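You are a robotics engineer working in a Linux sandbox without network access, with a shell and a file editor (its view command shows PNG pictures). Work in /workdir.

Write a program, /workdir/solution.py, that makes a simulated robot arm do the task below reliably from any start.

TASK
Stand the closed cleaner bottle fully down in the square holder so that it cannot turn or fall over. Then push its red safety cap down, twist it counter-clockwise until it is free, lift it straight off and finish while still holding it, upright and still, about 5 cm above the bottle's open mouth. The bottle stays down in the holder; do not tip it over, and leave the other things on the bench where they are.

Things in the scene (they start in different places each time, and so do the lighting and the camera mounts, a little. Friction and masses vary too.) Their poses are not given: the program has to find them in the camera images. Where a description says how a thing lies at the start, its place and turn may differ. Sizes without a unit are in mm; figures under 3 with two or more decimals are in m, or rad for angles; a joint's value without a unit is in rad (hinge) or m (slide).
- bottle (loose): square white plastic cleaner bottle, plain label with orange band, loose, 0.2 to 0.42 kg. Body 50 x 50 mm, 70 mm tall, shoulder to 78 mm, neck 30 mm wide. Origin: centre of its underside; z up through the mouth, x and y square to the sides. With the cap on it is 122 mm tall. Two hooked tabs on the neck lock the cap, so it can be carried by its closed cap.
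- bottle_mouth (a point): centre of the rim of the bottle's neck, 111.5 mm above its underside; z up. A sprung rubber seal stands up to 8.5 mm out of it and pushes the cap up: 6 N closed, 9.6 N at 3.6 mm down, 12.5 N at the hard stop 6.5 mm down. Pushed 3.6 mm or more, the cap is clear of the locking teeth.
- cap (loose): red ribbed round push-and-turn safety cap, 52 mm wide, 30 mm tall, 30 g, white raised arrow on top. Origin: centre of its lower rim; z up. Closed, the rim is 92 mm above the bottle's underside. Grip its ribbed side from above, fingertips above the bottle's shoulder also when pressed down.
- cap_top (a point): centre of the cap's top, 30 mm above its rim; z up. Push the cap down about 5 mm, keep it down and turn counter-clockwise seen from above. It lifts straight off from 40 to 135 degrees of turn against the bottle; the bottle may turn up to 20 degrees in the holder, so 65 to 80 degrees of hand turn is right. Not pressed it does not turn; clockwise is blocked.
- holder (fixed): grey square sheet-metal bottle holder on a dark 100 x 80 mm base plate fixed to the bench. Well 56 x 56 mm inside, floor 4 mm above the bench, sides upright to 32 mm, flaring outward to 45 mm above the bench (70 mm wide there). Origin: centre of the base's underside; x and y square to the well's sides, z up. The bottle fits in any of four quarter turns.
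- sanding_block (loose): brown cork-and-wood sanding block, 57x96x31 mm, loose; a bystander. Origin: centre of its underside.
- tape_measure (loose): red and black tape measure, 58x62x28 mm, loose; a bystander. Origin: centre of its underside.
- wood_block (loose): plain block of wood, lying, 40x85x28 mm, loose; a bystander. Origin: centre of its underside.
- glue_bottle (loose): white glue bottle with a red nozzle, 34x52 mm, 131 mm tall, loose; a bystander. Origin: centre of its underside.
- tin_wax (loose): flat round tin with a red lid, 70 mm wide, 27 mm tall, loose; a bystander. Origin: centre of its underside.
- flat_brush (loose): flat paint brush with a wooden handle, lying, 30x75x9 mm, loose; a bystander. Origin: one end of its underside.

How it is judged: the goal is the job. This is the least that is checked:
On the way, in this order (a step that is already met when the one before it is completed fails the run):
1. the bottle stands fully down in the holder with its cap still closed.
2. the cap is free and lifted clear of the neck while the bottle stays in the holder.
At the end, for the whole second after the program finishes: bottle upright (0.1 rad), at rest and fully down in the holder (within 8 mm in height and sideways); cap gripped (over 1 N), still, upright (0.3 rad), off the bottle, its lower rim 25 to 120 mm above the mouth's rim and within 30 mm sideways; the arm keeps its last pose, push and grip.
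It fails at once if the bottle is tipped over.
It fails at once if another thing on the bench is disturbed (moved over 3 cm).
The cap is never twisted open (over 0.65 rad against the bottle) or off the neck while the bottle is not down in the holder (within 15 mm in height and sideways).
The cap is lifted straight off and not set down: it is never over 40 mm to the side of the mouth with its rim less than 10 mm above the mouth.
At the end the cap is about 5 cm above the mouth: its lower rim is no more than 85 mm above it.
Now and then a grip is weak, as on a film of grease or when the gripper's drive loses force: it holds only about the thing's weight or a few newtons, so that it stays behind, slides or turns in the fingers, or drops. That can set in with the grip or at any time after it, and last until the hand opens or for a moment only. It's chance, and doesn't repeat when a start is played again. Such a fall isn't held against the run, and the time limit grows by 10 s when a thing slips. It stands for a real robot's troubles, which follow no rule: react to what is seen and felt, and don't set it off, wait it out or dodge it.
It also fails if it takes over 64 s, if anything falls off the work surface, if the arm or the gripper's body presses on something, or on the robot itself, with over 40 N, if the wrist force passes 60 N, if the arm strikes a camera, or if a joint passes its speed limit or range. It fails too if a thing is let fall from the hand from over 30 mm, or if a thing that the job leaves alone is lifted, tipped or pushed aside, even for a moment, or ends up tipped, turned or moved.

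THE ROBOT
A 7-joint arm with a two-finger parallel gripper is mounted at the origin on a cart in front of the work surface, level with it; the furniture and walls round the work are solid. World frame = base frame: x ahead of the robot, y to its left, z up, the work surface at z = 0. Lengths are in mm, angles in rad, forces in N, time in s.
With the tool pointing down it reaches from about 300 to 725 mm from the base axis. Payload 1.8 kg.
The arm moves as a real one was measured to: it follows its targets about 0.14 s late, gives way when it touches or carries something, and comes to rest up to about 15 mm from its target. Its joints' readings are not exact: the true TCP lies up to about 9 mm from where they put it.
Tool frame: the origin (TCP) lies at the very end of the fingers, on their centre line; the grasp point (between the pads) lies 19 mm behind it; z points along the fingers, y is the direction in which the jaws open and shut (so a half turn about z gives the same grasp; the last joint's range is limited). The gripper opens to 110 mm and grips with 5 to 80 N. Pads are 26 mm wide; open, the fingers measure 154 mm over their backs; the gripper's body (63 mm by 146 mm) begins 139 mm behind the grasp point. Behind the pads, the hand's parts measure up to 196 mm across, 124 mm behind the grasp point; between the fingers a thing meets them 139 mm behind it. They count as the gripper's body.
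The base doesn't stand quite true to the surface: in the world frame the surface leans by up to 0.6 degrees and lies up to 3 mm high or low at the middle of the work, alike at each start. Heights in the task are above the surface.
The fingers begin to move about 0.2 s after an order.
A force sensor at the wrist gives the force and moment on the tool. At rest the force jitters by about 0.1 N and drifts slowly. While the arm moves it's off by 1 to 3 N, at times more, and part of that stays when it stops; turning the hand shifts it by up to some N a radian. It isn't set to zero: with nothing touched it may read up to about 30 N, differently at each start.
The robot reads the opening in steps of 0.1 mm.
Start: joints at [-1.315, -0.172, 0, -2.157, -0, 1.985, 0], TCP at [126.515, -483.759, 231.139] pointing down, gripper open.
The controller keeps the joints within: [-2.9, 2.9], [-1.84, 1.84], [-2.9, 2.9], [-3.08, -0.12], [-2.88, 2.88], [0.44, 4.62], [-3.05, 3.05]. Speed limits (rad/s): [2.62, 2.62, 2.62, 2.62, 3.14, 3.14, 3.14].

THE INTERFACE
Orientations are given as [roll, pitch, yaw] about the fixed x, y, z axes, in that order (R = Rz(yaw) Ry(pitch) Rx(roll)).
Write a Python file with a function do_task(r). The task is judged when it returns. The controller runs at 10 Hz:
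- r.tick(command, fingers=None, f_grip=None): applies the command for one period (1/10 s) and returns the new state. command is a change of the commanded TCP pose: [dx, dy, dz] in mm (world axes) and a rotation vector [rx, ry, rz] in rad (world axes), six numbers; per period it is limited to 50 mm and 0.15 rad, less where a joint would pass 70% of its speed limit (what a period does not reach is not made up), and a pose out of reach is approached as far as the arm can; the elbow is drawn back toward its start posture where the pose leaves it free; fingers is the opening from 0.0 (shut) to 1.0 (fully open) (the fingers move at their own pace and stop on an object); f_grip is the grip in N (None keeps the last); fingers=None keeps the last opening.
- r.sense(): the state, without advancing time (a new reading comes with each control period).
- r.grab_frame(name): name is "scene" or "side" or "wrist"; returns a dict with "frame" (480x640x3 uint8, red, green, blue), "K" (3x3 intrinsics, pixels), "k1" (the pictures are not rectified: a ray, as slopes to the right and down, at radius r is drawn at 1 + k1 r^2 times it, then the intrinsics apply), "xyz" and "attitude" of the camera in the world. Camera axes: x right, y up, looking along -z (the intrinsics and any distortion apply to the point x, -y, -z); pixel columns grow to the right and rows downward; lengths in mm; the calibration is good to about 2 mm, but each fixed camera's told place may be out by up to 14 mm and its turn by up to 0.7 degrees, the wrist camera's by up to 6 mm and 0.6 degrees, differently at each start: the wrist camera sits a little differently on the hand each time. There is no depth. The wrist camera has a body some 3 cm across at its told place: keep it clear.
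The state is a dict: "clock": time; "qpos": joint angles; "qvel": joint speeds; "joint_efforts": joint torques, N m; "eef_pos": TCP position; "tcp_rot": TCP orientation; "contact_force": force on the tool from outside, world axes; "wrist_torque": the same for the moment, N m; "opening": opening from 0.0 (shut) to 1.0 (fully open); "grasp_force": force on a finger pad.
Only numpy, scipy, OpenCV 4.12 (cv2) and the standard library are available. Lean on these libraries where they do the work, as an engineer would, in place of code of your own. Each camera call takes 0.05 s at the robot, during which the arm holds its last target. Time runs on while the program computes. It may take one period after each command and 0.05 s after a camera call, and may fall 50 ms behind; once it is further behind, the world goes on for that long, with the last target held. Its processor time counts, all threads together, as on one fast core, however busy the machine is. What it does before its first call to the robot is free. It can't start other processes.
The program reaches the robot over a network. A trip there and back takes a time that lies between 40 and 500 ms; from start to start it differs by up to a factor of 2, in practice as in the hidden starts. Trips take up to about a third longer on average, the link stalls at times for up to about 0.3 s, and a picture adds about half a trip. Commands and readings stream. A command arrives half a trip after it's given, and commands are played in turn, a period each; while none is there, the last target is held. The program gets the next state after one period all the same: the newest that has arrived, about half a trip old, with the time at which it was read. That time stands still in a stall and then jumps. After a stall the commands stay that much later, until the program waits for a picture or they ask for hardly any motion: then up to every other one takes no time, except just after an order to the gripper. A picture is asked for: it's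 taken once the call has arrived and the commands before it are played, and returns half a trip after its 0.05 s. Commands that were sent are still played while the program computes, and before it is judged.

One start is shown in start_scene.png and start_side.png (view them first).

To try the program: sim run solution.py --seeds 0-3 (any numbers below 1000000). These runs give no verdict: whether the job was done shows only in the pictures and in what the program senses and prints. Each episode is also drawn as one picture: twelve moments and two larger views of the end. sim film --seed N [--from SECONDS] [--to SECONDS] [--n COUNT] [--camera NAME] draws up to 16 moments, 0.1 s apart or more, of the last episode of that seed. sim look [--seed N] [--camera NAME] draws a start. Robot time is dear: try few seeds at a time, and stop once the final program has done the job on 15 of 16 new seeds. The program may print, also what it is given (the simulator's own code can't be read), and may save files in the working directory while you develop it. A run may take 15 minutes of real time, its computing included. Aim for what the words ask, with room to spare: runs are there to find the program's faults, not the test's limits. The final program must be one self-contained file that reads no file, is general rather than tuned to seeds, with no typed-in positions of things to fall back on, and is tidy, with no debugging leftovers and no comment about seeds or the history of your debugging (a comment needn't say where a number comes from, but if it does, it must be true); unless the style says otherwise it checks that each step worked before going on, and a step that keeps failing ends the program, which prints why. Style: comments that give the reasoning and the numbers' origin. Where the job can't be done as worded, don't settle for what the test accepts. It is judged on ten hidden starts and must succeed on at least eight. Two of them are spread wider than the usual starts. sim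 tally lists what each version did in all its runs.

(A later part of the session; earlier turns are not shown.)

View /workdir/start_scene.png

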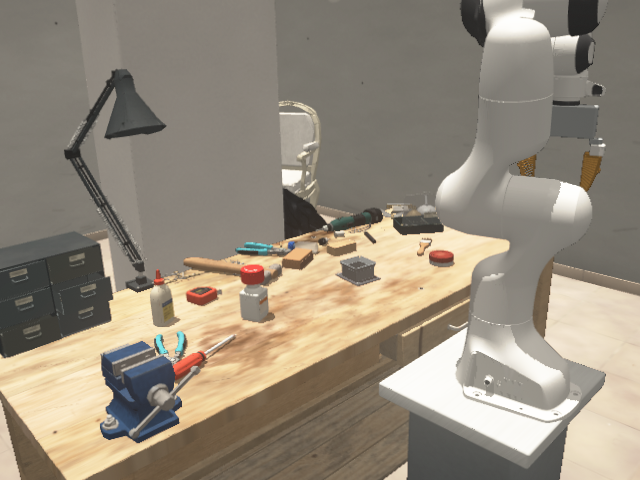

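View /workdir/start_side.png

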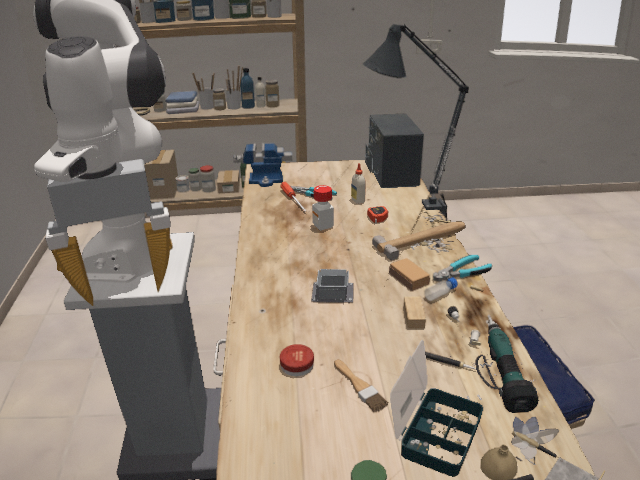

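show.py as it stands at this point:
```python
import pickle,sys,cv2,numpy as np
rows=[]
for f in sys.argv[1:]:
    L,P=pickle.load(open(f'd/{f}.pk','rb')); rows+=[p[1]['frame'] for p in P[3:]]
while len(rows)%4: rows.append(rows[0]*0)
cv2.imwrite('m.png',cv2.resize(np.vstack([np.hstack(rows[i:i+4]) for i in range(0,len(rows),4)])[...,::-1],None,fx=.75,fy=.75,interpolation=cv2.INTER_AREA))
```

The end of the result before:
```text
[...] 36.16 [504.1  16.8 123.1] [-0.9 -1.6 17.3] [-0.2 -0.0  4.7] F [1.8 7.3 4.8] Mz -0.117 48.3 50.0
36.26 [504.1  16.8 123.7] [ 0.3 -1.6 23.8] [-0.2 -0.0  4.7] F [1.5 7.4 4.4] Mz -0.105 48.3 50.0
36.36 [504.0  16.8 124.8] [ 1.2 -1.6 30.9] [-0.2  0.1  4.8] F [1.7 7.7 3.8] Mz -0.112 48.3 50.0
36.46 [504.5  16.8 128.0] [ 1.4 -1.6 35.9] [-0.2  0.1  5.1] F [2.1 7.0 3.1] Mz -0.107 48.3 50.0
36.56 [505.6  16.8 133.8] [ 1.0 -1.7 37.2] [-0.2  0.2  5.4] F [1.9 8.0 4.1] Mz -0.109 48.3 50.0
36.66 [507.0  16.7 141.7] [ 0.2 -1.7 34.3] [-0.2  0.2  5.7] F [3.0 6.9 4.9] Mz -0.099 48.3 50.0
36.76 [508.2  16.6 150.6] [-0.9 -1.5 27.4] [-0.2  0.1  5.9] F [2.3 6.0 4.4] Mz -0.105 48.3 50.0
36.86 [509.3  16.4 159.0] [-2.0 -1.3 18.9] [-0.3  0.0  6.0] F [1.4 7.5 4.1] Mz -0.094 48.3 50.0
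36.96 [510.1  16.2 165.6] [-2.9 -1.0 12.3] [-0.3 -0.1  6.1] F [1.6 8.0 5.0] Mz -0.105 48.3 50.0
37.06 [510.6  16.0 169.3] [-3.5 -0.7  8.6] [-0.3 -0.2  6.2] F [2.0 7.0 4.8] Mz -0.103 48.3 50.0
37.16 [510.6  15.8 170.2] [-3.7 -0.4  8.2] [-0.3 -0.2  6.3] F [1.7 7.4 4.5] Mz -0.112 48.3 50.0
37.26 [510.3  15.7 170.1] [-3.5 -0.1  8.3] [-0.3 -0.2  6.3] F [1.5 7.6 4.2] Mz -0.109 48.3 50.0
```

```bash
cd /workdir; python3 show.py a_10; cat > idf.py <<'E'
import pickle,numpy as np,glob,sys
from scipy.spatial.transform import Rotation as Ro
from scipy import optimize
np.set_printoptions(precision=2,suppress=True,linewidth=200)
DH=[(0,.333,0),(0,0,-1),(0,.316,1),(.0825,0,1),(-.0825,.384,-1),(0,0,1),(.088,0,1)]
def jac(q,tcp):
    R=np.eye(3);p=np.zeros(3);Z=[];O=[]
    for (a,d,al),t in zip(DH,q):
        p=p+R[:,0]*a; R=R@Ro.from_euler('XZ',[al*np.pi/2,t]).as_matrix(); p=p+R[:,2]*d; Z.append(R[:,2]);O.append(p)
    Z=np.array(Z);O=np.array(O); return np.vstack([np.cross(Z,tcp-O).T,Z.T]),R.T@(tcp-p)
runs=[]
for f in sys.argv[1:]:
    L,P=pickle.load(open(f'd/{f}.pk','rb')); s0=P[0][2]
    c=np.array(s0['eef_pos']);R=Ro.from_euler('xyz',s0['tcp_rot']);C=[]
    for l in L: c=c+l[0][:3];R=Ro.from_rotvec(l[0][3:])*R;C.append((c,R))
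    rows=[]
    for i in range(4,len(L)-1):
        s=L[i][3]; dt=np.diff([l[3]['clock'] for l in L[i-3:i+2]])
        if np.abs(dt-.1).max()>.02: continue
        dq=(L[i+1][3]['qpos']-L[i-1][3]['qpos'])/.2; J,o=jac(s['qpos'],s['eef_pos']/1e3); v=J@dq
        if not 0.012<np.linalg.norm(v[:3])<.15: continue
        e=[np.r_[(C[i-k][0]-s['eef_pos'])/1e3,(C[i-k][1]*Ro.from_euler('xyz',s['tcp_rot']).inv()).as_rotvec()] for k in (2,3,4)]
        F=np.r_[0,0,(s['contact_force'][2]-s0['contact_force'][2])*(s['grasp_force']>1),0,0,0]
        rows.append((J,dq,v,e,F,s['clock'],s['joint_efforts'],s['qpos']))
    runs.append(rows); print(f,len(rows),o)
W=np.array([1e3,1e3,1e3,300,300,100])
def res(x,show=False):
    out=[]
    Kq=np.array([40,30,50,25,35,25,10])*np.exp(x[0]);Kx=np.array([750]*3+[15]*3)*np.exp([x[1]]*3+[x[2]]*3)
    for n,rows in enumerate(runs):
        for J,dq,v,e,F,t,tau,q in rows:
            M=J@np.linalg.inv(np.diag(Kq)+J.T@(Kx[:,None]*J)); k=x[20+n]
            ee=e[1]+k*(e[2]-e[0])/2+k*k*(e[2]+e[0]-2*e[1])/2
            pr=M@(x[3:10]*np.tanh(dq/.01)-J.T@F+x[10:17]*[0,1,0,1,0,1,0])+x[17]*v*[1,1,1,0,0,0]+x[18]*v*[0,0,0,1,1,1]
            out.append((ee-pr)*W)
            if show and n==0: print('%.1f'%t,ee*W,pr*W,dq)
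    return np.array(out)
x0=np.r_[0,0,0,np.ones(7),np.zeros(10),np.zeros(len(runs))]
r=optimize.least_squares(lambda x:np.r_[res(x).ravel(),x[:3]*3,x[10:20]*.1],x0,loss='soft_l1',max_nfev=25); print(r.x,res(r.x).std(0))
y=r.x.copy();y[3:10]=0;print(res(y).std(0)); res(r.x,True)
E
python3 idf.py a_10 p3_10 p3_20 p3_23
```

View /workdir/m.png

View /workdir/pics/film_25_10.png

```text
a_10 85 [-0.   -0.    0.35]
p3_10 17 [-0.   -0.    0.35]
p3_20 19 [-0.   -0.    0.35]
p3_23 14 [-0.   -0.    0.35]
[ 0.17 -1.    0.18  0.    1.12  0.16  0.85  1.08  0.64  0.41 -0.   -0.73  0.    0.46 -0.    0.04  0.    0.06  0.08 -0.   -0.29 -0.13 -0.73 -0.55] [2.14 2.74 1.98 2.39 1.66 0.82]
[3.87 3.49 4.33 2.77 2.22 1.23]
1.4 [ 7.3  13.72  1.57 -2.51 -1.41  0.84] [ 4.73 10.54  2.77 -1.52 -1.55  1.29] [ 0.1  -0.11  0.12 -0.19  0.    0.    0.  ]
3.0 [13.62  7.26 -2.55  2.88  3.    0.14] [10.33  6.53 -1.23 -1.01  0.79  0.45] [ 0.21  0.43  0.    0.28 -0.19  0.06  0.24]
4.0 [ 4.88 -3.28  0.98 -1.79  0.79 -0.91] [ 0.52 -6.21  3.08 -5.08 -1.29  0.27] [ 0.1   0.   -0.22 -0.   -0.09  0.   -0.  ]
4.0 [ -1.35 -10.36   0.42  -2.69   0.73  -0.05] [ -1.71 -11.14   1.5   -4.71  -1.6    0.87] [ 0.08 -0.   -0.35 -0.02 -0.1   0.   -0.11]
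5.2 [  3.   -14.62  -0.39  -3.1    2.99   1.7 ] [ -0.41 -11.5    1.14  -1.44   3.11   1.64] [-0.1   0.12 -0.14  0.13 -0.02 -0.   -0.22]
6.1 [ 7.52 -8.01  0.8  -3.98  2.85  1.4 ] [ 6.77 -2.78  1.71 -0.24  1.5   0.62] [ 0.    0.09  0.08  0.12 -0.   -0.    0.  ]
6.2 [14.56 -8.07 -0.66 -2.97  3.08  0.33] [10.34 -2.27  1.87 -1.08  1.74 -0.38] [0.01 0.21 0.14 0.25 0.   0.   0.05]
6.6 [13.34 -3.81 -0.87  0.69  3.96 -1.4 ] [12.4  -0.6  -0.98  0.45  1.76 -1.07] [ 0.09  0.36  0.08  0.35  0.   -0.    0.16]
6.7 [ 5.79 -3.89  2.04  0.46  3.47 -1.58] [ 8.28 -1.12 -0.56  0.92  2.49 -1.17] [ 0.05  0.23  0.03  0.21  0.   -0.    0.08]
6.8 [ 1.36 -3.04  4.04  0.21  2.95 -1.63] [ 4.28 -1.12  0.96  1.81  4.01 -1.36] [ 0.01  0.11  0.    0.1  -0.   -0.02  0.03]
7.1 [ 1.4  -3.66  3.95  0.01  2.75 -1.85] [ 1.1  -0.04  6.51  0.47  2.18 -1.43] [-0.   -0.   -0.01  0.03 -0.   -0.04  0.03]
7.2 [ 1.44 -3.18  3.9   0.01  2.63 -1.8 ] [ 1.2  -0.07  6.46  0.42  2.02 -1.38] [ 0.    0.   -0.01  0.03  0.   -0.03  0.02]
8.1 [ 2.06 -2.18 -4.06 -0.49  1.61 -1.55] [ 2.84 -1.68 -4.11 -0.25 -0.44 -0.11] [ 0.    0.06  0.   -0.    0.    0.02  0.  ]
8.2 [ 2.28 -2.13 -7.16 -1.29  0.46 -1.53] [ 1.65 -0.75 -6.74 -0.81 -1.07 -0.3 ] [-0.    0.11  0.   -0.02  0.    0.1   0.  ]
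8.3 [ 1.33 -1.33 -9.04 -1.49  0.3  -1.52] [ 1.86 -0.78 -8.23 -1.14 -1.49 -0.41] [ 0.    0.14 -0.   -0.06  0.    0.19  0.  ]
8.4 [ 0.7  -0.73 -8.92 -1.71  0.13 -1.5 ] [ 1.61 -0.61 -9.22 -1.16 -1.53 -0.41] [ 0.    0.15 -0.   -0.09 -0.    0.24  0.  ]
8.5 [ 0.61 -0.43 -7.55 -2.11 -0.27 -1.46] [ 1.36 -0.42 -9.36 -1.21 -1.6  -0.4 ] [ 0.    0.15 -0.   -0.1  -0.    0.25  0.  ]
8.6 [ 0.63 -0.34 -5.7  -2.58 -0.76 -1.43] [ 1.22 -0.15 -8.73 -1.33 -1.62 -0.49] [ 0.    0.13 -0.   -0.1  -0.    0.23  0.  ]
8.7 [ 0.49 -0.37 -3.75 -2.94 -1.09 -1.41] [ 1.11  0.1  -7.55 -1.44 -1.59 -0.6 ] [ 0.01  0.1   0.   -0.09 -0.    0.18  0.01]
8.8 [ 0.39 -0.58 -1.74 -3.25 -1.36 -1.41] [ 1.02  0.19 -6.   -1.47 -1.63 -0.59] [ 0.01  0.05  0.   -0.06  0.    0.12  0.01]
8.9 [ 0.35 -0.84  0.21 -3.51 -1.58 -1.4 ] [ 0.92  0.14 -4.12 -1.59 -1.89 -0.5 ] [ 0.01  0.02 -0.   -0.04  0.    0.06  0.  ]
11.7 [-4.73  0.67 16.94 -4.57 -1.13 -1.13] [-0.89  0.33 17.42 -1.68 -2.31 -0.02] [ 0.   -0.05 -0.   -0.   -0.   -0.03  0.  ]
12.6 [-3.48 -0.12 20.06 -4.56 -1.01 -1.04] [ 0.74 -0.56 21.45 -1.08 -1.39  0.01] [ 0.   -0.09 -0.    0.02 -0.   -0.14 -0.  ]
12.7 [-1.73 -1.21 24.78 -4.98 -1.79 -1.02] [ 1.27 -0.87 26.02 -1.54 -2.01  0.01] [ 0.   -0.15 -0.    0.08 -0.   -0.26  0.  ]
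12.8 [-0.96 -1.7  26.89 -5.14 -2.18 -1.02] [ 0.64 -0.45 24.08 -1.16 -1.47  0.  ] [ 0.   -0.19 -0.    0.14 -0.   -0.33  0.  ]
12.9 [-1.12 -1.59 24.96 -4.78 -1.79 -1.01] [ 0.85 -0.59 25.03 -1.67 -2.31  0.  ] [ 0.   -0.19 -0.    0.16  0.   -0.32 -0.  ]
13.0 [-1.37 -1.35 19.73 -4.07 -0.84 -0.99] [ 0.5  -0.26 21.91 -1.72 -2.34 -0.05] [ 0.   -0.16 -0.    0.12 -0.   -0.23  0.  ]
13.1 [-1.36 -0.81 13.01 -3.29  0.22 -1.08] [ 0.6   1.27 17.33 -1.95 -1.41 -1.34] [ 0.02 -0.09 -0.    0.05  0.   -0.1   0.04]
13.2 [-0.75  2.39  9.32 -2.96  0.61 -1.3 ] [ 0.14  3.53 15.75 -2.01 -1.48 -1.82] [ 0.06 -0.03  0.    0.   -0.   -0.03  0.15]
13.3 [-0.4   8.43  9.47 -3.33 -0.04 -1.61] [ 0.27  6.98 12.43 -1.81 -1.1  -2.4 ] [ 0.12 -0.    0.04 -0.01 -0.   -0.02  0.32]
14.5 [ 3.44  8.4   9.34  2.09 -5.92 -3.32] [ 3.35  8.46 10.82 -2.45 -5.4  -2.38] [0.2  0.   0.06 0.   0.   0.01 0.42]
14.6 [ 4.6   5.82  9.1   2.42 -5.62 -2.96] [ 2.95  5.5   9.65 -2.17 -5.08 -1.89] [ 0.14  0.    0.02 -0.   -0.    0.01  0.25]
14.7 [ 4.93  2.82  8.89  2.58 -5.42 -2.54] [ 2.77  2.26  9.38 -1.76 -4.79 -1.55] [ 0.07 -0.   -0.01 -0.   -0.    0.01  0.11]
14.9 [ 4.16  3.02 11.57  3.23 -6.65 -2.01] [ 3.91  0.26  8.79  1.51 -6.23 -1.36] [ 0.05  0.   -0.09 -0.    0.01  0.02  0.01]
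15.0 [ 4.79  4.71 12.78  3.36 -6.84 -2.36] [ 4.17  0.83  9.11  1.71 -6.24 -1.91] [ 0.06  0.   -0.1   0.    0.01  0.02  0.02]
15.3 [ 4.3   6.34 14.22  3.28 -6.9  -1.92] [ 4.5   2.43 12.67  1.8  -3.64 -1.65] [ 0.09  0.   -0.07  0.01  0.01  0.    0.03]
15.4 [ 3.85  6.06 14.66  3.23 -6.88 -1.94] [ 4.41  2.21 11.96  0.99 -3.35 -1.51] [ 0.09  0.   -0.07  0.02  0.   -0.    0.03]
15.5 [ 3.31  5.75 14.88  3.2  -6.68 -1.93] [ 4.43  1.64 12.1  -0.28 -3.42 -1.31] [ 0.08 -0.   -0.06  0.02  0.    0.    0.02]
15.6 [ 2.77  5.45 14.95  3.17 -6.45 -1.92] [ 3.76  1.15 11.81 -0.98 -3.42 -1.15] [ 0.08 -0.   -0.06  0.01  0.   -0.    0.02]
16.6 [ 0.53  3.81  3.31  2.25 -4.68 -1.58] [ 0.31 -0.6   4.3  -0.42 -5.69 -0.11] [ 0.04  0.   -0.05 -0.06  0.    0.06 -0.  ]
16.7 [ 1.44  3.44  0.64  2.05 -4.27 -1.39] [ 1.09 -0.62  2.61 -0.22 -5.02 -0.12] [ 0.05  0.   -0.05 -0.09 -0.    0.09  0.  ]
16.8 [ 2.79  3.35  2.21  1.83 -4.47 -1.21] [ 1.85 -0.51  2.23 -0.04 -4.31 -0.11] [ 0.05  0.01 -0.05 -0.07  0.    0.06  0.  ]
16.9 [ 3.78  3.33  4.79  1.57 -4.97 -1.09] [ 2.04 -0.41  4.08 -0.09 -4.63 -0.09] [ 0.05  0.01 -0.05 -0.03  0.    0.02  0.  ]
17.2 [ 4.05  2.64  2.18  0.67 -4.32 -0.85] [ 4.26 -0.02  2.46  0.24 -3.95 -0.  ] [ 0.05  0.02 -0.04 -0.01  0.    0.04 -0.  ]
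17.3 [ 4.12  2.19  2.35  0.27 -4.28 -0.79] [ 4.83  0.    3.71  0.21 -4.23 -0.  ] [ 0.04  0.03 -0.04 -0.01 -0.    0.04 -0.  ]
17.4 [ 4.16  1.75  3.18 -0.16 -4.48 -0.73] [ 5.11  0.01  2.37  0.33 -3.22 -0.01] [ 0.04  0.03 -0.04 -0.   -0.    0.03 -0.  ]
17.5 [ 4.13  1.33  3.84 -0.59 -4.58 -0.66] [ 5.79 -0.    4.23  0.3  -3.61 -0.03] [ 0.04  0.03 -0.04 -0.    0.    0.02  0.  ]
18.6 [ 3.61 -2.36  1.43 -4.73 -4.32 -0.2 ] [ 3.49 -2.04  2.44 -4.35 -4.8   0.62] [ 0.03  0.03 -0.02 -0.03 -0.02  0.07 -0.  ]
18.7 [ 3.43 -2.05  0.78 -4.79 -4.14 -0.35] [ 3.35 -1.93  1.66 -4.28 -4.58  0.64] [ 0.03  0.04 -0.02 -0.04 -0.02  0.09 -0.  ]
18.8 [ 3.52 -1.99  1.15 -4.86 -4.26 -0.52] [ 3.62 -1.78  2.63 -4.15 -4.88  0.63] [ 0.03  0.05 -0.02 -0.05 -0.02  0.09  0.  ]
18.9 [ 3.67 -2.03  1.78 -4.9  -4.46 -0.67] [ 2.96 -1.7   0.23 -3.87 -3.98  0.61] [ 0.03  0.06 -0.02 -0.04 -0.01  0.09 -0.  ]
19.0 [ 3.75 -2.07  2.23 -4.93 -4.58 -0.8 ] [ 3.33 -1.58  1.57 -3.69 -4.43  0.5 ] [ 0.02  0.06 -0.02 -0.04 -0.01  0.09  0.  ]
19.1 [ 3.73 -2.07  2.38 -4.96 -4.62 -0.9 ] [ 3.37 -1.28  1.7  -3.84 -4.5   0.09] [ 0.02  0.05 -0.02 -0.03 -0.01  0.08  0.  ]
19.2 [ 3.64 -2.03  2.32 -4.96 -4.64 -0.93] [ 3.23 -1.03  1.26 -3.99 -4.41 -0.26] [ 0.02  0.05 -0.02 -0.03 -0.01  0.09  0.01]
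19.3 [ 3.53 -1.98  2.2  -4.94 -4.65 -0.94] [ 3.32 -0.9   1.66 -3.92 -4.6  -0.37] [ 0.02  0.05 -0.02 -0.04 -0.01  0.09  0.01]
19.4 [ 3.49 -1.97  2.1  -4.91 -4.65 -0.94] [ 2.84 -0.83  0.11 -3.7  -4.08 -0.39] [ 0.02  0.05 -0.02 -0.04 -0.01  0.09  0.01]
19.5 [ 3.49 -1.97  2.04 -4.89 -4.63 -0.94] [ 2.94 -0.77  0.56 -3.43 -4.23 -0.38] [ 0.02  0.05 -0.02 -0.04 -0.01  0.09  0.01]
19.6 [ 3.51 -1.96  2.01 -4.86 -4.62 -0.93] [ 2.97 -0.71  0.8  -3.04 -4.25 -0.33] [ 0.02  0.05 -0.02 -0.04 -0.01  0.09  0.01]
19.7 [ 3.6  -1.96  2.27 -4.85 -4.71 -0.93] [ 3.43 -0.61  2.74 -2.35 -4.68 -0.23] [ 0.02  0.05 -0.02 -0.03 -0.01  0.07  0.  ]
19.8 [ 3.76 -1.96  3.79 -4.84 -4.96 -0.93] [ 2.87 -0.51  0.74 -1.46 -3.7  -0.13] [ 0.02  0.03 -0.02 -0.02 -0.    0.04  0.  ]
19.9 [ 3.73 -1.97  4.1  -4.84 -5.05 -0.93] [ 3.85 -0.39  2.95 -0.92 -4.2  -0.09] [ 0.02  0.02 -0.02 -0.01 -0.    0.03  0.  ]
20.4 [ 3.49 -1.92  3.01 -4.78 -4.74 -0.92] [ 3.1  -0.31  2.4  -0.59 -4.23 -0.09] [ 0.01  0.02 -0.01 -0.01 -0.    0.03  0.  ]
22.5 [ 1.84 -1.88  7.65 -4.43 -0.56 -3.37] [ 3.54  1.1   4.55 -0.67 -0.7  -2.83] [ 0.01  0.   -0.    0.02  0.    0.    0.22]
22.6 [ 0.72 -2.15  6.38 -4.46  0.4  -1.81] [ 3.21  0.87  4.43 -0.7  -0.53 -1.84] [ 0.01  0.   -0.01  0.02 -0.   -0.    0.09]
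34.8 [-9.35 -1.72 -4.75 -3.04  3.17  2.03] [-7.95 -0.54 -6.51  0.06  4.84  0.39] [ 0.   -0.03  0.    0.   -0.   -0.02 -0.  ]
34.9 [-9.34 -1.73 -2.97 -3.03  3.47  1.97] [-7.03 -0.58 -3.44  0.14  3.8   0.48] [ 0.   -0.03 -0.    0.   -0.   -0.02 -0.  ]
35.0 [-9.33 -1.73 -0.96 -3.03  3.75  1.94] [-6.21 -0.51 -0.77  0.13  2.9   0.42] [ 0.   -0.03 -0.   -0.    0.   -0.02 -0.  ]
35.2 [-7.63 -1.72  4.66 -2.96  2.7   1.85] [-5.22 -0.4   2.38  0.08  2.76  0.36] [ 0.   -0.01  0.    0.    0.   -0.05 -0.  ]
35.3 [-6.64 -1.75  8.   -2.92  1.96  1.82] [-3.13 -0.29  9.44  0.06  0.31  0.25] [ 0.   -0.02  0.    0.    0.   -0.05 -0.  ]
35.4 [-5.16 -1.69 10.93 -2.86  0.87  1.8 ] [-1.69 -0.21 11.47  0.02  0.31  0.18] [ 0.   -0.03  0.    0.01  0.   -0.07 -0.  ]
35.5 [-4.   -1.63 12.59 -2.8   0.04  1.8 ] [-0.41 -0.12 12.91 -0.05  0.05  0.1 ] [-0.   -0.04  0.    0.02 -0.   -0.08 -0.  ]
35.6 [-3.62 -1.58 12.83 -2.76 -0.2   1.79] [-0.38 -0.1  12.34 -0.05  0.03  0.07] [-0.   -0.05 -0.    0.03  0.   -0.08 -0.  ]
35.6 [-3.68 -1.56 12.56 -2.73 -0.1   1.79] [-0.31 -0.08 12.47 -0.   -0.13  0.07] [ 0.   -0.06 -0.    0.03  0.   -0.08 -0.  ]
35.8 [-3.81 -1.54 11.49 -2.71  0.1   1.79] [-0.28 -0.06 13.3  -0.05 -0.32  0.06] [ 0.   -0.05 -0.    0.03 -0.   -0.09 -0.  ]
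35.9 [-3.2  -1.55 11.01 -2.67 -0.24  1.78] [-0.75 -0.03 12.21 -0.09 -0.    0.01] [ 0.   -0.04 -0.    0.02 -0.   -0.07 -0.  ]
36.0 [-2.74 -1.57 10.72 -2.64 -0.42  1.77] [-0.87 -0.02 11.79 -0.08 -0.21 -0.01] [ 0.   -0.03  0.    0.01  0.   -0.05  0.  ]
36.1 [-2.55 -1.56 10.47 -2.62 -0.44  1.77] [-1.17 -0.05 10.57 -0.08 -0.08  0.  ] [ 0.   -0.02  0.    0.01 -0.   -0.03 -0.  ]
36.4 [-2.09 -1.55 11.69 -2.52 -0.8   1.73] [ 0.18 -0.9  12.39  0.78  0.08  1.44] [ 0.   -0.01 -0.    0.05  0.   -0.08 -0.04]
36.5 [-0.85 -1.6  14.28 -2.12 -1.22  2.05] [ 0.69 -0.89 15.8   0.78 -0.73  1.6 ] [-0.   -0.03 -0.    0.1   0.   -0.14 -0.06]
36.6 [-0.94 -1.63 16.02 -1.86 -1.51  2.  ] [ 0.22 -0.95 15.04  0.76 -0.22  1.56] [ 0.   -0.05 -0.    0.13 -0.   -0.19 -0.05]
36.7 [-1.56 -1.6  16.37 -1.66 -1.52  1.9 ] [-0.41 -1.03 14.01  0.8   0.14  1.46] [ 0.   -0.08 -0.    0.14  0.   -0.21 -0.04]
36.8 [-2.19 -1.49 15.46 -1.49 -1.3   1.77] [-0.34 -1.1  15.28  0.83 -0.53  1.39] [-0.   -0.09 -0.    0.13  0.   -0.21 -0.03]
36.9 [-2.5  -1.32 13.65 -1.27 -0.9   1.73] [-0.39 -1.16 15.49  0.83 -1.02  1.34] [-0.   -0.08 -0.    0.11 -0.   -0.17 -0.03]
37.0 [-2.84 -1.12 11.3  -1.04 -0.41  1.67] [-1.15 -1.17 12.19  0.82 -0.34  1.27] [-0.   -0.06 -0.    0.07  0.   -0.11 -0.02]
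37.1 [-3.17 -0.9   8.84 -0.83  0.05  1.62] [-1.32 -1.09 10.98  0.73 -0.3   1.15] [-0.   -0.03 -0.    0.03 -0.   -0.04 -0.02]
```

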